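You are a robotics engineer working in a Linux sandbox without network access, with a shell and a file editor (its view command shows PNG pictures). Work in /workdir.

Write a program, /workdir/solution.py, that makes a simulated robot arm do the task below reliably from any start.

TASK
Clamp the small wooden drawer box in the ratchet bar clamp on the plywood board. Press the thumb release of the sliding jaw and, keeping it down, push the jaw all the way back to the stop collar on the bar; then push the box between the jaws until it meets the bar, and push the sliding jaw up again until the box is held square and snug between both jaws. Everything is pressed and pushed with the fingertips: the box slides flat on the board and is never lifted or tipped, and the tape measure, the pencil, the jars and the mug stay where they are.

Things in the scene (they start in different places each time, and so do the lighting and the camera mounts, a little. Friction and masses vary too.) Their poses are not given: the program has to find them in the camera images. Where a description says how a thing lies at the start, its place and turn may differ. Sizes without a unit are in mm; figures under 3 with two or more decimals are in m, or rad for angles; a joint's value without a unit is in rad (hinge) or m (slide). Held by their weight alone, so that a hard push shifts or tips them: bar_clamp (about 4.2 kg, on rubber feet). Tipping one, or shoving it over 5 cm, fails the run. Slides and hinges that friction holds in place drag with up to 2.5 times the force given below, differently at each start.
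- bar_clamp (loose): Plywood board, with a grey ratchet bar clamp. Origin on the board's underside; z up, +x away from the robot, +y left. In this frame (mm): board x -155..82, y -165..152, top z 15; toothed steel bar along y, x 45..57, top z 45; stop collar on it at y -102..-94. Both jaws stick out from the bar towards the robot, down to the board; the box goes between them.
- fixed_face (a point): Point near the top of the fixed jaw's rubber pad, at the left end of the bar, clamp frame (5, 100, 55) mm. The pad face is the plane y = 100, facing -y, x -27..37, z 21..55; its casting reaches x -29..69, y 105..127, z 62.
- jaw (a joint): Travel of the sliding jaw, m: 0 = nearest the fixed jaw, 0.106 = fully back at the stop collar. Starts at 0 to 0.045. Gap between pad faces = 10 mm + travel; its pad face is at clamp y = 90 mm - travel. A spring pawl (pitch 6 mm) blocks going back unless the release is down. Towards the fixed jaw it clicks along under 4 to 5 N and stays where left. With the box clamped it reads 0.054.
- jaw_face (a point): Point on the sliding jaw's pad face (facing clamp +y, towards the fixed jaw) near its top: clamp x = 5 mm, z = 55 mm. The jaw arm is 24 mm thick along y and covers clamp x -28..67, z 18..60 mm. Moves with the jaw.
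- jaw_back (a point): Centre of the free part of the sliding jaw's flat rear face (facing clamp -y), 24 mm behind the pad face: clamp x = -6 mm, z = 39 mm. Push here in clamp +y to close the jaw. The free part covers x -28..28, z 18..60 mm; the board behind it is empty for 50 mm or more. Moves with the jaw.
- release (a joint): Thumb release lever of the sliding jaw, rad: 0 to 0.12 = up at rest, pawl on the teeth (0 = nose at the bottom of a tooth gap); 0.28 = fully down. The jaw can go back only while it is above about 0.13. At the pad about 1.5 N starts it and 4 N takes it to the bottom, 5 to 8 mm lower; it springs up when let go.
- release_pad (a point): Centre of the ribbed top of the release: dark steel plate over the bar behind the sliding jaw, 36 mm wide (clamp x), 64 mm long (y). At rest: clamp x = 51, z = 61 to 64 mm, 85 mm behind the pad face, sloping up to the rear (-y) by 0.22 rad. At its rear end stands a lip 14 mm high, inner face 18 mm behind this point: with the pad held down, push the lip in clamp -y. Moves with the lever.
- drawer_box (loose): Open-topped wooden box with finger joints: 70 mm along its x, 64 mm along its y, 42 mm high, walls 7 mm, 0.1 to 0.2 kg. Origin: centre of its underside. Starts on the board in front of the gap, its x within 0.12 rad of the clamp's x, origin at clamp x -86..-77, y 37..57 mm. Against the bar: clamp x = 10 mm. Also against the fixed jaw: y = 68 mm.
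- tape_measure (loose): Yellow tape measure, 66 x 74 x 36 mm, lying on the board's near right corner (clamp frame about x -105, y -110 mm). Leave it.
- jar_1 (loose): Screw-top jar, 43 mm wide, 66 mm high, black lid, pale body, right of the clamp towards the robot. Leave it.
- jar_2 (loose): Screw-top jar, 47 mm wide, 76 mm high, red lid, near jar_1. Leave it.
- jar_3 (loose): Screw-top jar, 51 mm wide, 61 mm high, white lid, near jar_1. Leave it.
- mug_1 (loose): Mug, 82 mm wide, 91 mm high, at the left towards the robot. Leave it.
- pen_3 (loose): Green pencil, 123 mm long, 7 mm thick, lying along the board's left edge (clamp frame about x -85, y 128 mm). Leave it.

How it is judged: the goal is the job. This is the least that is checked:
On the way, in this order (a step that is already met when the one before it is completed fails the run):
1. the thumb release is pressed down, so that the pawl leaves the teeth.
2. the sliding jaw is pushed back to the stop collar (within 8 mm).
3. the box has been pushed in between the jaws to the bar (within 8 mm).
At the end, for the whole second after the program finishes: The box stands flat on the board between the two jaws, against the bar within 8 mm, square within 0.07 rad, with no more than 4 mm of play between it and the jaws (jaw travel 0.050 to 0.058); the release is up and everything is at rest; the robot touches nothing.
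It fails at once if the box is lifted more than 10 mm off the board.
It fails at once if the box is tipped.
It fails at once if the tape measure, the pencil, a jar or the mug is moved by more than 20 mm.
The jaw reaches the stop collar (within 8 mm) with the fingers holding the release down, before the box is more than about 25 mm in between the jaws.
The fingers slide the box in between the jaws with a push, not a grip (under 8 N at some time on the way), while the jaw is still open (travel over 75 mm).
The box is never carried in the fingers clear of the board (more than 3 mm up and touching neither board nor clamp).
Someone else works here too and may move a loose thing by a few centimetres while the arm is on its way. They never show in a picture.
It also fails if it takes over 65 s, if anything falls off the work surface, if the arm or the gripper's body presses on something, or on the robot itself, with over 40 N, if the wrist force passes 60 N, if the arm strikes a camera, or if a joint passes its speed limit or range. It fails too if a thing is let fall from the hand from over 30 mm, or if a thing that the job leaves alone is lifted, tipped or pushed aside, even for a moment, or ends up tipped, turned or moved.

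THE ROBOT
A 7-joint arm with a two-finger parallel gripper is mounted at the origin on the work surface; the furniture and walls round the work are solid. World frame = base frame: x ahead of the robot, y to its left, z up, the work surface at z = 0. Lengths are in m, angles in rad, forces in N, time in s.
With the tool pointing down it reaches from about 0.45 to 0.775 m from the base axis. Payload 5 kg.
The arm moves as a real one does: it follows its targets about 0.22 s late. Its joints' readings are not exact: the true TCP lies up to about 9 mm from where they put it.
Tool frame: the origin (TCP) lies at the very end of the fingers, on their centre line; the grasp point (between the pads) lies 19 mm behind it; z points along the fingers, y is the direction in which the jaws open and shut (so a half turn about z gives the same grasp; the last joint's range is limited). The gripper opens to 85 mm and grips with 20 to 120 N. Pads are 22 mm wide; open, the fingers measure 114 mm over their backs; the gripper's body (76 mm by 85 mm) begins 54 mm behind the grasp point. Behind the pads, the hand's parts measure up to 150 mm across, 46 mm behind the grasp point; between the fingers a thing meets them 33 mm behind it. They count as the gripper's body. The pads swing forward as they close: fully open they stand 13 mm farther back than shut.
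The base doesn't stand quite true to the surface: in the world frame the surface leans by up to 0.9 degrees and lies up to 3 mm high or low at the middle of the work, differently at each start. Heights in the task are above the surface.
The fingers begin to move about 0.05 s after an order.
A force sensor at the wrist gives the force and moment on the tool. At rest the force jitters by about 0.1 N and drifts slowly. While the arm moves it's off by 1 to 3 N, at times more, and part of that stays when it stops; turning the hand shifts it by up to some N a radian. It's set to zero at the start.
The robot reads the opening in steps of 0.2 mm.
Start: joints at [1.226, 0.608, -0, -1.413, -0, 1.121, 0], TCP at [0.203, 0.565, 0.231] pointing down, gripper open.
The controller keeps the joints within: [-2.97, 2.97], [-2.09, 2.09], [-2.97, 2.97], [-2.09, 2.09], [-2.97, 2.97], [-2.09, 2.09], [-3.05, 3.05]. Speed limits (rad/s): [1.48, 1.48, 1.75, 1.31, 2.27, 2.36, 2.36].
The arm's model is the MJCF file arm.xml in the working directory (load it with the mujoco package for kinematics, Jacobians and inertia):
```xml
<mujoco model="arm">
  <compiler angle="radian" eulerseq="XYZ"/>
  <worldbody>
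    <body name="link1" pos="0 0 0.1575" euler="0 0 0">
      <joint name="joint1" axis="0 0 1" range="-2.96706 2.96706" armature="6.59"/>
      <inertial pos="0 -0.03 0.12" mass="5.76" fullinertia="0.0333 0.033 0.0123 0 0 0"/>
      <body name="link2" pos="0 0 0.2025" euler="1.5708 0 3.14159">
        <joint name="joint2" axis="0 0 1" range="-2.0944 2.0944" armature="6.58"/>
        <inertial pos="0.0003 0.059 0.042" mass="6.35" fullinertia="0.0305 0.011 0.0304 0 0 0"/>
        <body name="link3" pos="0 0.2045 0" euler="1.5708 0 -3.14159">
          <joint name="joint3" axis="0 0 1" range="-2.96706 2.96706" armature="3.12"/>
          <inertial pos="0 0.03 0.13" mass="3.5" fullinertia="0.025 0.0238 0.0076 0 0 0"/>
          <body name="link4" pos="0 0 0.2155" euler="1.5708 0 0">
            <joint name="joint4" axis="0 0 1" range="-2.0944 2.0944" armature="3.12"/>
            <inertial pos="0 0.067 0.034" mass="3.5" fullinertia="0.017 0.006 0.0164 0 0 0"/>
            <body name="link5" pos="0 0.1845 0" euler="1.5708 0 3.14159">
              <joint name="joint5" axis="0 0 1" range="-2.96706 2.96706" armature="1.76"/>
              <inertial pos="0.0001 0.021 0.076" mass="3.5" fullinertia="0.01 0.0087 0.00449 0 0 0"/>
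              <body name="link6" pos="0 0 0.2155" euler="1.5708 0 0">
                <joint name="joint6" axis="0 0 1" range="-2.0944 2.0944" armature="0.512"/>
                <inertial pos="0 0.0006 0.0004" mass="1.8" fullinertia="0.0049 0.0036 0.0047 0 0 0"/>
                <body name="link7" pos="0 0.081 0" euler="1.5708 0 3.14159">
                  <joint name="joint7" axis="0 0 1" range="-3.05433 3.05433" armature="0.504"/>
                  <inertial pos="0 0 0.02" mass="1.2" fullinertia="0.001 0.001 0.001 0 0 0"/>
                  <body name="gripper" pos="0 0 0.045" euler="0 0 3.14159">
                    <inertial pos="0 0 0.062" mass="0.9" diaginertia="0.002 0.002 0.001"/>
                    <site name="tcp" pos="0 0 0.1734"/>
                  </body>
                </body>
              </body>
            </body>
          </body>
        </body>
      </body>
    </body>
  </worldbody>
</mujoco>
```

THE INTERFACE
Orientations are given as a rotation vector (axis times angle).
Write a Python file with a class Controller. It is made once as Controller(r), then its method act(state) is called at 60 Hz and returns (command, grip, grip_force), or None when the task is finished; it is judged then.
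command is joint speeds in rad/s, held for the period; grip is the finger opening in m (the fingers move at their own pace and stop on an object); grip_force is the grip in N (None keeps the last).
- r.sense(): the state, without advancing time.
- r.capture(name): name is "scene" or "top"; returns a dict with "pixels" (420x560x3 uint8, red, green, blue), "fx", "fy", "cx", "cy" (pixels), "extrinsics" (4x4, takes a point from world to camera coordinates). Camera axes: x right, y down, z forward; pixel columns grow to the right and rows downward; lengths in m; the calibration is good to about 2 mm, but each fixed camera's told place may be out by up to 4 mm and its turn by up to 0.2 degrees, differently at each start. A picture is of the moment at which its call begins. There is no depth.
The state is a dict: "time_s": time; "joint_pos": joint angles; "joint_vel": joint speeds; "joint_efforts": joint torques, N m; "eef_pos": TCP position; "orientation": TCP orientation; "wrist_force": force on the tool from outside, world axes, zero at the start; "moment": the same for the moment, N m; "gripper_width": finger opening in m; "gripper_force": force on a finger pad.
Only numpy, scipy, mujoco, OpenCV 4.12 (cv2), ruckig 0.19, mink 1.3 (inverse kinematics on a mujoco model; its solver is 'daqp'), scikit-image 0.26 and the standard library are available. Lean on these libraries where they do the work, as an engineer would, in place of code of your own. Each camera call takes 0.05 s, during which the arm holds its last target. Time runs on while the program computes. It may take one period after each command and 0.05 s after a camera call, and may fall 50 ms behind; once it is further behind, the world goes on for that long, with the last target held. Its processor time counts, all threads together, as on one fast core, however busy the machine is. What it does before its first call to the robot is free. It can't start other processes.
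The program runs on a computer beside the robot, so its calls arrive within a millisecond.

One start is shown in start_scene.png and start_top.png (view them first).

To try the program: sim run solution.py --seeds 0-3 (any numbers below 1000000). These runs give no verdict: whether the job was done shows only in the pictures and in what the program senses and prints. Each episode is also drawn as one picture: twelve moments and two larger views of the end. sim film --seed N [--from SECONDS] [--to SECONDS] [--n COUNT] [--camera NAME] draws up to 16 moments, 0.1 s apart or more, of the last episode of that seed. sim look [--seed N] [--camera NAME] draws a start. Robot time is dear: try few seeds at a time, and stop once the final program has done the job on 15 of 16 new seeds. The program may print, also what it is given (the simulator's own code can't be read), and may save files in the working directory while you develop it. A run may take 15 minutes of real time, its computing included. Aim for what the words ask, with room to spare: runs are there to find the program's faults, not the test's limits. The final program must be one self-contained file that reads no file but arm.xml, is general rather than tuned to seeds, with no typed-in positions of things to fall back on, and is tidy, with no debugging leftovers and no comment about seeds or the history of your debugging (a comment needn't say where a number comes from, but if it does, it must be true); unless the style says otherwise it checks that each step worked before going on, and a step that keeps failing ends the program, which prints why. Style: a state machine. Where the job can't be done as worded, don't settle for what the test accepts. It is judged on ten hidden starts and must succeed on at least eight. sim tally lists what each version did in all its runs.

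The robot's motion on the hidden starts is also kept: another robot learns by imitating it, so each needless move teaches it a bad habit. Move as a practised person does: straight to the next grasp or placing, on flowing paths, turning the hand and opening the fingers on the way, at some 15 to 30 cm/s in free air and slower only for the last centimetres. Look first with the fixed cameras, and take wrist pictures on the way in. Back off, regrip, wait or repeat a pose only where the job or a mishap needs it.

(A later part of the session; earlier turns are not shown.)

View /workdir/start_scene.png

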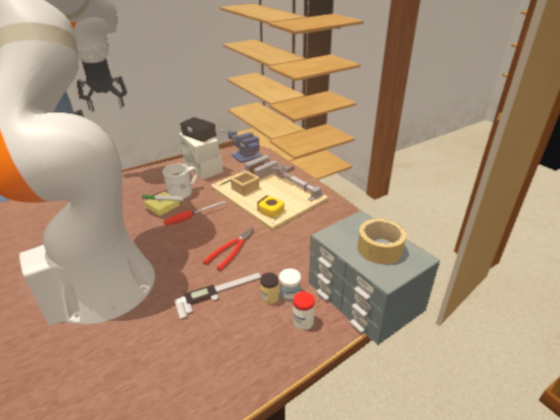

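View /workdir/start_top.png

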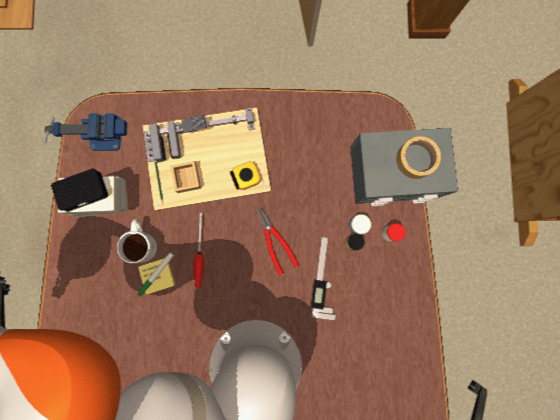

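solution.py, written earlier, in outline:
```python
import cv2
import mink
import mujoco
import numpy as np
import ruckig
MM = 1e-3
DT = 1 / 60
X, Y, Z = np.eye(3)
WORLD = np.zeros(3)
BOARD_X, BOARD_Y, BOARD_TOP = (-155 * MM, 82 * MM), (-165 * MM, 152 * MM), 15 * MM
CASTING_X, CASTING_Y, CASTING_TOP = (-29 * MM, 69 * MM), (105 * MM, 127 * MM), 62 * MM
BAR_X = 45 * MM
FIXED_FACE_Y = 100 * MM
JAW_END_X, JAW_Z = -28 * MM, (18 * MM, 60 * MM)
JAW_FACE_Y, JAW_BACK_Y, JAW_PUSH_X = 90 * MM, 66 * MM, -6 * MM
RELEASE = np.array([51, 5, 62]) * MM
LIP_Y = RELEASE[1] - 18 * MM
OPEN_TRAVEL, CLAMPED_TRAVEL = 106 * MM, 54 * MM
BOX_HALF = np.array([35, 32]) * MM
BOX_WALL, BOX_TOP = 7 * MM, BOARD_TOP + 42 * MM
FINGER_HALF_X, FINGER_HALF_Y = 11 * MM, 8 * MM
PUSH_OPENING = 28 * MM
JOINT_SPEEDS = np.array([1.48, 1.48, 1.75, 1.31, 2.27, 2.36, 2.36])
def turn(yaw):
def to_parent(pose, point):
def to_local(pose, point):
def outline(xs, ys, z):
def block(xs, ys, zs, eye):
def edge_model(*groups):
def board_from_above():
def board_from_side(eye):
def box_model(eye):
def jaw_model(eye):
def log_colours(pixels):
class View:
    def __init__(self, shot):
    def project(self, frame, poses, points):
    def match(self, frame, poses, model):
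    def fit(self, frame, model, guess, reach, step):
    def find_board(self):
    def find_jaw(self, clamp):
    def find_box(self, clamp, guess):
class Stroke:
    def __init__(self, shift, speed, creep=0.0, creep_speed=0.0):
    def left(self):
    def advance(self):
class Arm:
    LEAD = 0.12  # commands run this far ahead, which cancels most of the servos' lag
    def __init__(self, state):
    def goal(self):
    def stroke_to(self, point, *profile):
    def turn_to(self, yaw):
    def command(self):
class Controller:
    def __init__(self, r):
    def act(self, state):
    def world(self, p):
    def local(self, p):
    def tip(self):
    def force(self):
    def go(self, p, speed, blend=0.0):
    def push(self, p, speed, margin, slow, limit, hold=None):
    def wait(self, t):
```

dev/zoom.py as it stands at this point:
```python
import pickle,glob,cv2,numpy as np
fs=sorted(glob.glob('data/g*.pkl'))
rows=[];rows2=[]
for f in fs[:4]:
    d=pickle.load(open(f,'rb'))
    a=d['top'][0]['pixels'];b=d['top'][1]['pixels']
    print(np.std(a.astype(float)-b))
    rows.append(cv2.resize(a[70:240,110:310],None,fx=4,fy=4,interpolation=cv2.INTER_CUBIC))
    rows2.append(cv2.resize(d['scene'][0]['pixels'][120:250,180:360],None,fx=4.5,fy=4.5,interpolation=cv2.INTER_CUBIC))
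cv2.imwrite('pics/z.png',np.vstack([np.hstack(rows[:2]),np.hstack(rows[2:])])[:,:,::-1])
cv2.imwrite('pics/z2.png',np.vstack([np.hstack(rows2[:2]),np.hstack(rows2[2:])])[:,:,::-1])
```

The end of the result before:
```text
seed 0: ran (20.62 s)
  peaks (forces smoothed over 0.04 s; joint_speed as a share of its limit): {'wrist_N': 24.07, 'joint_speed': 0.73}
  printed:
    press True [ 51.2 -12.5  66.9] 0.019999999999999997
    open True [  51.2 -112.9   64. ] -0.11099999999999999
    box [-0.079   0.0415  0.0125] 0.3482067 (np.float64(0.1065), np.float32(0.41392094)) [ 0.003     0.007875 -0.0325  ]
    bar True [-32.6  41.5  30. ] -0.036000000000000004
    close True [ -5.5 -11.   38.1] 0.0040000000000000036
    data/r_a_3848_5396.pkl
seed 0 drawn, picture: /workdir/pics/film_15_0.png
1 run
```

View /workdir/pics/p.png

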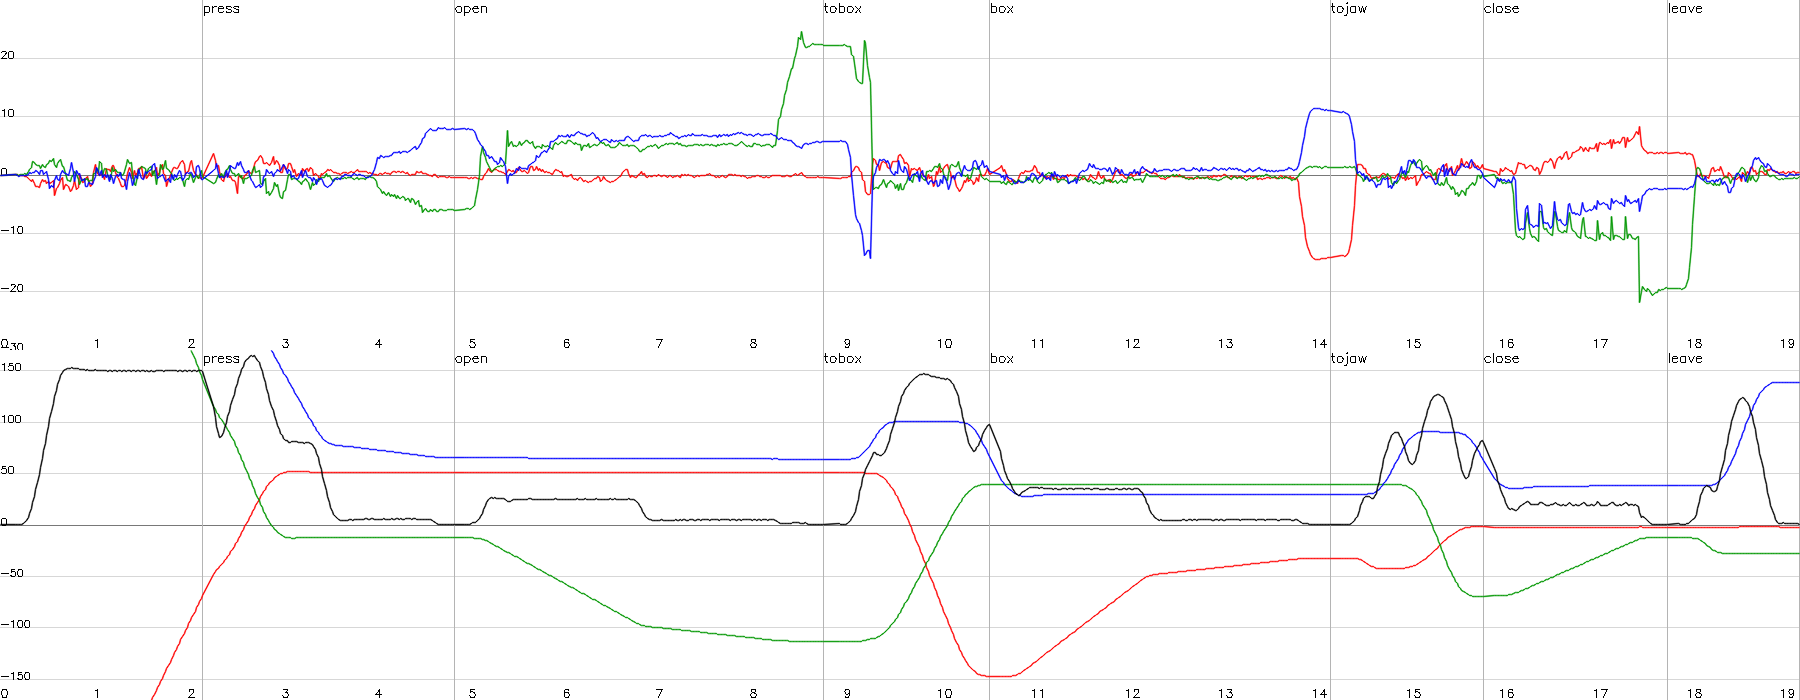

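```bash
cd /workdir; cat > dev/shots.py <<'E'
import pickle,sys,cv2,numpy as np
sys.path.insert(0,'.')
from solution import *
L,S,c=pickle.load(open(sys.argv[1],'rb'))
cam=sys.argv[2] if len(sys.argv)>2 else 'scene'
ims=[]
for t,n,s in S:
    if n!=cam: continue
    v=View(s);u,w=v.project(c,np.zeros((1,3)),np.array([[-.02,0,.05]]));u0=int(u[0,0])-60;v0=int(w[0,0])-55
    im=cv2.resize(s['pixels'][v0:v0+100,u0:u0+120],None,fx=5,fy=5,interpolation=cv2.INTER_CUBIC)
    im=(255*(im/255.)**.75).astype(np.uint8)
    l=min(L,key=lambda l:abs(l[0]-t));a,b=v.project(WORLD,np.zeros((1,3)),l[7][None])
    cv2.circle(im,(int((a[0,0]-u0+.5)*5),int((b[0,0]-v0+.5)*5)),3,(255,0,0),-1)
    cv2.putText(im,'%.1f %s'%(t,l[1]),(5,20),0,.7,(255,255,0),2);ims.append(im)
while len(ims)%3: ims.append(ims[0]*0)
cv2.imwrite('pics/z.png',np.vstack([np.hstack(ims[i:i+3]) for i in range(0,len(ims),3)])[:,:,::-1])
E
python3 dev/shots.py data/r_a_3848_5396.pkl
cat > dev/dump.py <<'E'
import pickle,sys,numpy as np
np.set_printoptions(precision=1,suppress=True,linewidth=200)
L=pickle.load(open(sys.argv[1],'rb'))[0]
for l in L[::int(sys.argv[4])]:
    if float(sys.argv[2])<l[0]<float(sys.argv[3]): print('%.2f'%l[0],l[1],l[2]*1e3,(l[3]-l[2])*1e3,l[4],l[6]*1e3,'%.1f'%(l[5]*1e3))
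E
python3 dev/dump.py data/r_a_3848_5396.pkl 3.8 6.2 4;python3 dev/dump.py data/r_a_3848_5396.pkl 8.1 9.4 3; python3 dev/dump.py data/r_a_3848_5396.pkl 13.5 14 2;  python3 dev/dump.py data/r_a_3848_5396.pkl 17.4 17.8 1
```

View /workdir/pics/z.png

```text
3.85 press [ 51.  -12.   74.9] [ 0.   0.  -1.1] [ 0.7 -0.6  0.1] [-24.1 -22.1   0.6] 0.0
3.92 press [ 51.  -12.   74.1] [ 0.   0.  -1.2] [ 0.6 -0.5 -0.4] [-33.8 -16.9  -3.4] 0.0
3.98 press [ 51.  -12.   73.4] [ 0.   0.  -1.2] [ 0.2 -0.4  0.3] [-33.9 -19.6  -8.5] 0.0
4.05 press [ 51.  -12.1  72.7] [-0.   0.1 -1.3] [ 0.3 -2.3  2.8] [-451.3   63.     1.9] 0.0
4.12 press [ 51.  -12.2  71.9] [-0.1  0.2 -1.4] [ 0.4 -3.3  3.2] [-564.1   34.3   -7.1] 0.0
4.18 press [ 51.1 -12.3  71.2] [-0.1  0.3 -1.4] [ 0.5 -3.4  3.3] [-615.6   15.5  -10.4] 0.0
4.25 press [ 51.1 -12.3  70.4] [-0.1  0.3 -1.4] [ 0.5 -3.6  3.9] [-682.4   -3.6   -8.6] 0.0
4.32 press [ 51.1 -12.3  69.6] [-0.1  0.3 -1.5] [ 0.5 -3.9  4.1] [-855.3   -1.4   -7.1] 0.0
4.38 press [ 51.1 -12.4  68.8] [-0.1  0.4 -1.5] [-0.  -4.7  4.3] [-967.4   10.6   -4.8] 0.0
4.45 press [ 51.1 -12.4  68. ] [-0.1  0.4 -1.5] [ 0.6 -4.7  4.4] [-951.8  -18.6   -5.2] 0.0
4.52 press [ 51.2 -12.5  67.3] [-0.2  0.5 -1.5] [ 0.3 -6.4  6.2] [-1310.7    15.1    -3.5] 0.0
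4.58 press [ 51.2 -12.6  66.6] [-0.2  0.6 -1. ] [-0.1 -6.2  7.8] [-1201.2   137.6    -0.3] -0.0
4.65 press [ 51.2 -12.5  66. ] [-0.2  0.5 -0.4] [ 0.  -6.   7.7] [-1193.    103.5     6.7] -0.0
4.72 press [ 51.2 -12.6  65.9] [-0.2  0.6 -0.3] [-0.3 -6.   8. ] [-1191.8   144.6     5.5] -0.0
4.78 press [ 51.2 -12.6  65.9] [-0.2  0.6 -0.3] [-0.4 -6.   7.8] [-1182.5   165.4     9.7] -0.0
4.85 open [ 51.2 -12.5  65.9] [-0.2  0.5 -0.3] [-0.4 -6.1  7.8] [-1165.6   155.2    11.2] -0.0
5.02 open [ 51.2 -12.5  65.9] [-0.2 -0.1 -0.3] [-0.5 -5.9  7.9] [-1166.9   181.4    15.3] -0.0
5.08 open [ 51.2 -12.8  65.9] [-0.2 -2.5 -0.3] [-0.4 -4.2  7.1] [-847.1  175.7    6.3] -0.0
5.15 open [ 51.2 -13.6  65.8] [-0.2 -5.  -0.3] [-0.7  4.9  4.9] [1033.3   47.8    1.2] 0.0
5.22 open [ 51.2 -16.1  65.8] [-0.2 -5.9 -0.4] [1.1 1.6 3.4] [553.3 -40.8  -8.7] 0.0
5.28 open [ 51.1 -19.5  65.7] [-0.1 -5.7 -0.4] [0.9 1.2 2.4] [454.6 -26.2  -1.7] 0.0
5.35 open [ 51.1 -23.   65.7] [-0.1 -5.6 -0.4] [0.7 1.6 3. ] [412.1 -27.2 -12.2] 0.0
5.42 open [ 51.1 -26.4  65.6] [-0.1 -5.6 -0.5] [ 0.6  7.6 -1.4] [1752.5  -60.5  -20.8] -0.0
5.48 open [ 51.1 -29.4  65.4] [-0.1 -5.8 -0.5] [0.8 4.9 0.3] [1198.9 -156.4  -21.9] -0.0
5.55 open [ 51.1 -32.8  65.3] [-0.1 -5.9 -0.5] [1.  5.7 1.4] [1241.6 -146.1  -19. ] -0.0
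5.62 open [ 51.1 -36.1  65.2] [-0.1 -5.9 -0.6] [0.7 5.9 1.1] [1256.6 -134.4  -17.2] -0.0
5.68 open [ 51.1 -39.4  65. ] [-0.1 -5.8 -0.6] [1.5 5.8 2.1] [1263.4 -113.8  -15.6] -0.0
5.75 open [ 51.1 -42.8  64.9] [-0.1 -5.8 -0.6] [0.8 4.9 3.1] [1278.9  -63.3   -8.7] -0.0
5.82 open [ 51.1 -46.1  64.8] [-0.1 -5.8 -0.6] [0.5 4.9 4.1] [1282.1   -1.6  -12. ] -0.0
5.88 open [ 51.2 -49.5  64.7] [-0.2 -5.8 -0.5] [0.2 4.7 5.7] [1287.5   48.9  -19.1] -0.0
5.95 open [ 51.2 -52.8  64.6] [-0.2 -5.8 -0.5] [0.8 5.2 6.2] [1290.4   88.9  -11.5] -0.0
6.02 open [ 51.2 -56.1  64.6] [-0.2 -5.8 -0.4] [-0.2  5.6  6.6] [1300.3  140.7   -7.2] -0.0
6.08 open [ 51.2 -59.4  64.5] [-0.2 -5.8 -0.4] [-0.2  6.   6.4] [1307.1  156.6  -13.4] -0.0
6.15 open [ 51.2 -62.8  64.5] [-0.2 -5.8 -0.4] [-0.6  5.5  7.1] [1299.2  159.   -13.5] -0.0
8.15 open [  51.2 -110.8   64.1] [-0.2 -1.6 -0.3] [-0.5  5.   6.8] [1222.8  122.1  -10.2] -0.0
8.20 open [  51.2 -111.2   64.1] [-0.2 -1.6 -0.3] [-0.4  5.2  6.9] [1226.7  138.8  -10.8] -0.0
8.25 open [  51.2 -111.8   64.1] [-0.2 -1.6 -0.3] [-0.2  4.7  6.9] [1225.   145.5   -4.4] -0.0
8.30 open [  51.2 -112.2   64.1] [-0.2 -1.6 -0.3] [-0.   7.6  6.2] [1905.4  125.1  -10.5] -0.0
8.35 open [  51.2 -112.4   64.1] [-0.2 -1.9 -0.3] [-0.3 11.2  6.5] [2594.7   87.   -20.1] -0.0
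8.40 open [  51.2 -112.6   64. ] [-0.2 -2.2 -0.3] [-0.1 14.6  6.1] [3323.8   90.   -22.3] -0.0
8.45 open [  51.2 -112.8   64. ] [-0.2 -2.6 -0.2] [-0.2 18.3  5.9] [4069.4   83.2  -31.9] -0.0
8.50 open [  51.2 -112.9   64. ] [-0.2 -2.7 -0.2] [ 0.2 20.4  5.1] [4387.5   49.9  -44.5] -0.0
8.55 open [  51.1 -113.2   63.9] [-0.1 -2.5 -0.2] [ 0.3 23.3  4.7] [5114.2   26.6  -55.5] -0.0
8.60 open [  51.1 -113.3   63.9] [-0.1 -2.3 -0.1] [-0.3 21.8  5.4] [4877.1  161.2  -63.1] -0.0
8.65 open [  51.1 -113.5   63.9] [-0.1 -2.2 -0.1] [-0.4 22.1  5.4] [4928.7  165.1  -62.9] -0.0
8.70 open [  51.1 -113.5   63.9] [-0.1 -2.2 -0.1] [-0.4 22.4  5.6] [4929.2  167.8  -53. ] -0.0
8.75 open [  51.1 -113.5   63.9] [-0.1 -2.2 -0.1] [-0.5 22.3  5.6] [4902.9  168.6  -57.4] -0.0
8.80 tobox [  51.1 -113.5   63.9] [-0.1 -2.2 -0.1] [-0.4 22.2  5.7] [4891.8  180.5  -66.8] -0.0
9.00 tobox [  51.1 -113.4   63.9] [-0.1 -2.1  0.2] [-0.5 22.3  5.7] [4895.8  177.3  -67.9] -0.0
9.05 tobox [  51.1 -113.4   63.9] [-0.1 -1.9  1.7] [-0.4 22.1  5.2] [4892.3  146.1  -61.4] -0.0
9.10 tobox [  51.1 -113.3   64.2] [-0.1 -1.3  4.8] [ 0.4 20.6  0.1] [4503.1  -45.1  -61.7] -0.0
9.15 tobox [  50.9 -113.2   65.3] [ 0.1 -0.3  9. ] [ 1.4 16.6 -7.5] [3635.5 -172.2  -45.8] -0.0
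9.20 tobox [  50.7 -112.9   68.1] [ 0.3  0.7 12.4] [ 0.4 15.7 -9.5] [3626.5  -15.5  -53.6] -0.0
9.25 tobox [  50.5 -111.8   72.7] [-0.3  1.4 14.3] [ -2.8  22.6 -13.6] [4729.7  666.2 -114. ] 3.4
9.30 tobox [  50.1 -110.4   78.5] [-2.2  2.9 14.3] [ -3.2  15.8 -14.3] [3562.   662.8 -119.5] 10.6
9.35 tobox [  49.9 -109.9   85.3] [-5.9  6.2 11.7] [ 2.4 -2.2  0.5] [-127.5 -110.5  -10.7] 18.2
13.53 box [-36.2  39.   30. ] [1.1 0.  0. ] [-0.4  0.   0.6] [-30.9 123.6  -5. ] 27.9
13.57 box [-35.9  39.   30. ] [1.1 0.  0. ] [-0.6 -0.2  0.7] [-31.5 121.3  -8.7] 27.9
13.60 box [-35.5  39.   30. ] [ 1.1 -0.  -0. ] [-0.4 -0.5  0.6] [-43.1 107.5  -4.3] 27.9
13.63 box [-35.2  39.   30. ] [ 1.1  0.  -0. ] [-0.5 -0.5  0.8] [-44.4 116.2 -10.7] 27.9
13.67 box [-34.9  39.   30. ] [ 1.1  0.  -0. ] [-0.2 -0.6  0.8] [-44.5 114.8  -9. ] 27.9
13.70 box [-34.5  39.   30. ] [1.1 0.  0. ] [-0.3 -0.6  0.7] [-41.2 117.1 -10.5] 27.9
13.73 box [-34.2  39.   30. ] [1.1 0.  0. ] [-0.3 -0.4  0.9] [-43.4 106.4  -8.2] 27.9
13.77 box [-33.9  39.   30. ] [ 1.1 -0.  -0. ] [-0.4 -0.5  1.3] [-45.9 116.9 -10.4] 27.9
13.80 box [-33.5  39.   30. ] [ 1.1  0.  -0. ] [-0.6 -0.9  1.1] [-29.3 112.6  -7.8] 27.9
13.83 box [-33.2  39.   30. ] [1.1 0.  0. ] [-0.7 -0.7  0.9] [-48.4 122.2 -14. ] 27.9
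13.87 box [-32.9  39.   30. ] [1.1 0.  0. ] [-1.4 -0.2  1.6] [ 30.3 311.5 -18.3] 27.9
13.90 box [-32.7  39.1  30. ] [ 1.3 -0.   0. ] [-5.4  0.5  3.8] [ 131.8 1006.   -67.4] 27.9
13.93 box [-32.6  39.1  30. ] [ 1.1 -0.1  0. ] [-8.7  1.   6.5] [ 157.2 1593.  -111.9] 27.9
13.97 box [-32.5  39.1  29.9] [ 1.  -0.1  0.1] [-12.3   1.4   9.3] [ 201.6 2212.2 -152.7] 27.9
17.42 close [ -2.  -17.2  38. ] [-0.4  5.  -0. ] [  6.  -10.2  -4.8] [-1941.5 -1131.5  -109. ] -0.0
17.43 close [ -2.  -16.5  38. ] [-0.4  4.8 -0. ] [  6.2 -10.8  -4.7] [-2006.3 -1158.6  -108.3] -0.0
17.45 close [ -2.  -15.9  38. ] [-0.4  4.6 -0. ] [  6.4 -10.9  -4.5] [-2032.6 -1180.7  -116.8] -0.0
17.47 close [ -2.  -15.3  38.1] [-0.4  4.3 -0.1] [  7.  -11.   -4.4] [-2056.4 -1202.3  -118.6] -0.0
17.48 close [ -2.  -14.6  38.1] [-0.4  3.9 -0.1] [  7.4 -10.7  -4.7] [-2072.8 -1227.3  -114.9] -0.0
17.50 close [ -1.9 -14.   38.1] [-0.5  3.5 -0.1] [  7.  -10.5  -4.1] [-2060.9 -1254.5  -126. ] -0.0
17.52 close [ -1.9 -13.4  38.1] [-0.5  2.9 -0.1] [  8.3 -21.8  -6.3] [-4642.8 -1389.5  -115.3] -0.0
17.53 close [ -1.9 -13.2  38.1] [-0.5  2.6 -0.1] [  5.1 -19.9  -4.6] [-3665.9  -845.6   -86.6] -0.0
17.55 close [ -2.  -12.9  38. ] [-0.4  2.4 -0. ] [  4.6 -19.1  -3.6] [-3778.4  -800.1   -68.1] -0.0
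17.57 close [ -2.  -12.7  38.1] [-0.4  2.1 -0.1] [  4.2 -19.6  -3.3] [-3875.4  -746.6   -73.7] -0.0
17.58 close [ -2.1 -12.5  38. ] [-0.3  1.9 -0. ] [  4.  -20.   -2.6] [-3851.   -682.3   -62.1] -0.0
17.60 close [ -2.1 -12.3  38. ] [-0.3  1.8 -0. ] [  3.7 -19.5  -2.7] [-3768.9  -649.8   -53.1] -0.0
17.62 close [ -2.1 -12.2  38. ] [-0.3  1.7 -0. ] [  3.9 -19.8  -2.4] [-3824.3  -664.2   -57.4] -0.0
17.63 close [ -2.1 -12.2  38. ] [-0.3  1.6 -0. ] [  3.8 -20.1  -2.5] [-3879.7  -649.9   -50.7] -0.0
17.65 close [ -2.2 -12.1  38. ] [-0.2  1.6 -0. ] [  3.8 -20.6  -2.4] [-3905.2  -672.2   -57.6] -0.0
17.67 close [ -2.2 -12.2  38. ] [-0.2  1.6 -0. ] [  3.7 -20.6  -2.3] [-3875.5  -673.2   -61.2] -0.0
17.68 close [ -2.2 -12.2  38. ] [-0.2  1.6 -0. ] [  3.6 -20.2  -2.4] [-3823.2  -674.2   -56.3] -0.0
17.70 close [ -2.2 -12.1  38. ] [-0.2  1.6 -0. ] [  3.8 -20.1  -2.4] [-3787.   -673.6   -58.5] -0.0
17.72 close [ -2.2 -12.2  38. ] [-0.2  1.6 -0. ] [  3.7 -19.7  -2.5] [-3766.5  -678.8   -54.1] -0.0
17.73 close [ -2.2 -12.2  38. ] [-0.2  1.6 -0. ] [  3.8 -19.7  -2.6] [-3736.8  -675.3   -57.7] -0.0
17.75 close [ -2.1 -12.2  38.1] [-0.3  1.6 -0.1] [  3.8 -19.7  -2.4] [-3706.3  -674.1   -63.2] -0.0
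17.77 close [ -2.2 -12.2  38. ] [-0.2  1.6 -0. ] [  3.7 -19.6  -2.4] [-3687.1  -679.4   -60.8] -0.0
17.78 close [ -2.2 -12.2  38. ] [-0.2  1.6 -0. ] [  3.8 -19.5  -2.4] [-3677.3  -669.    -63.8] -0.0
```

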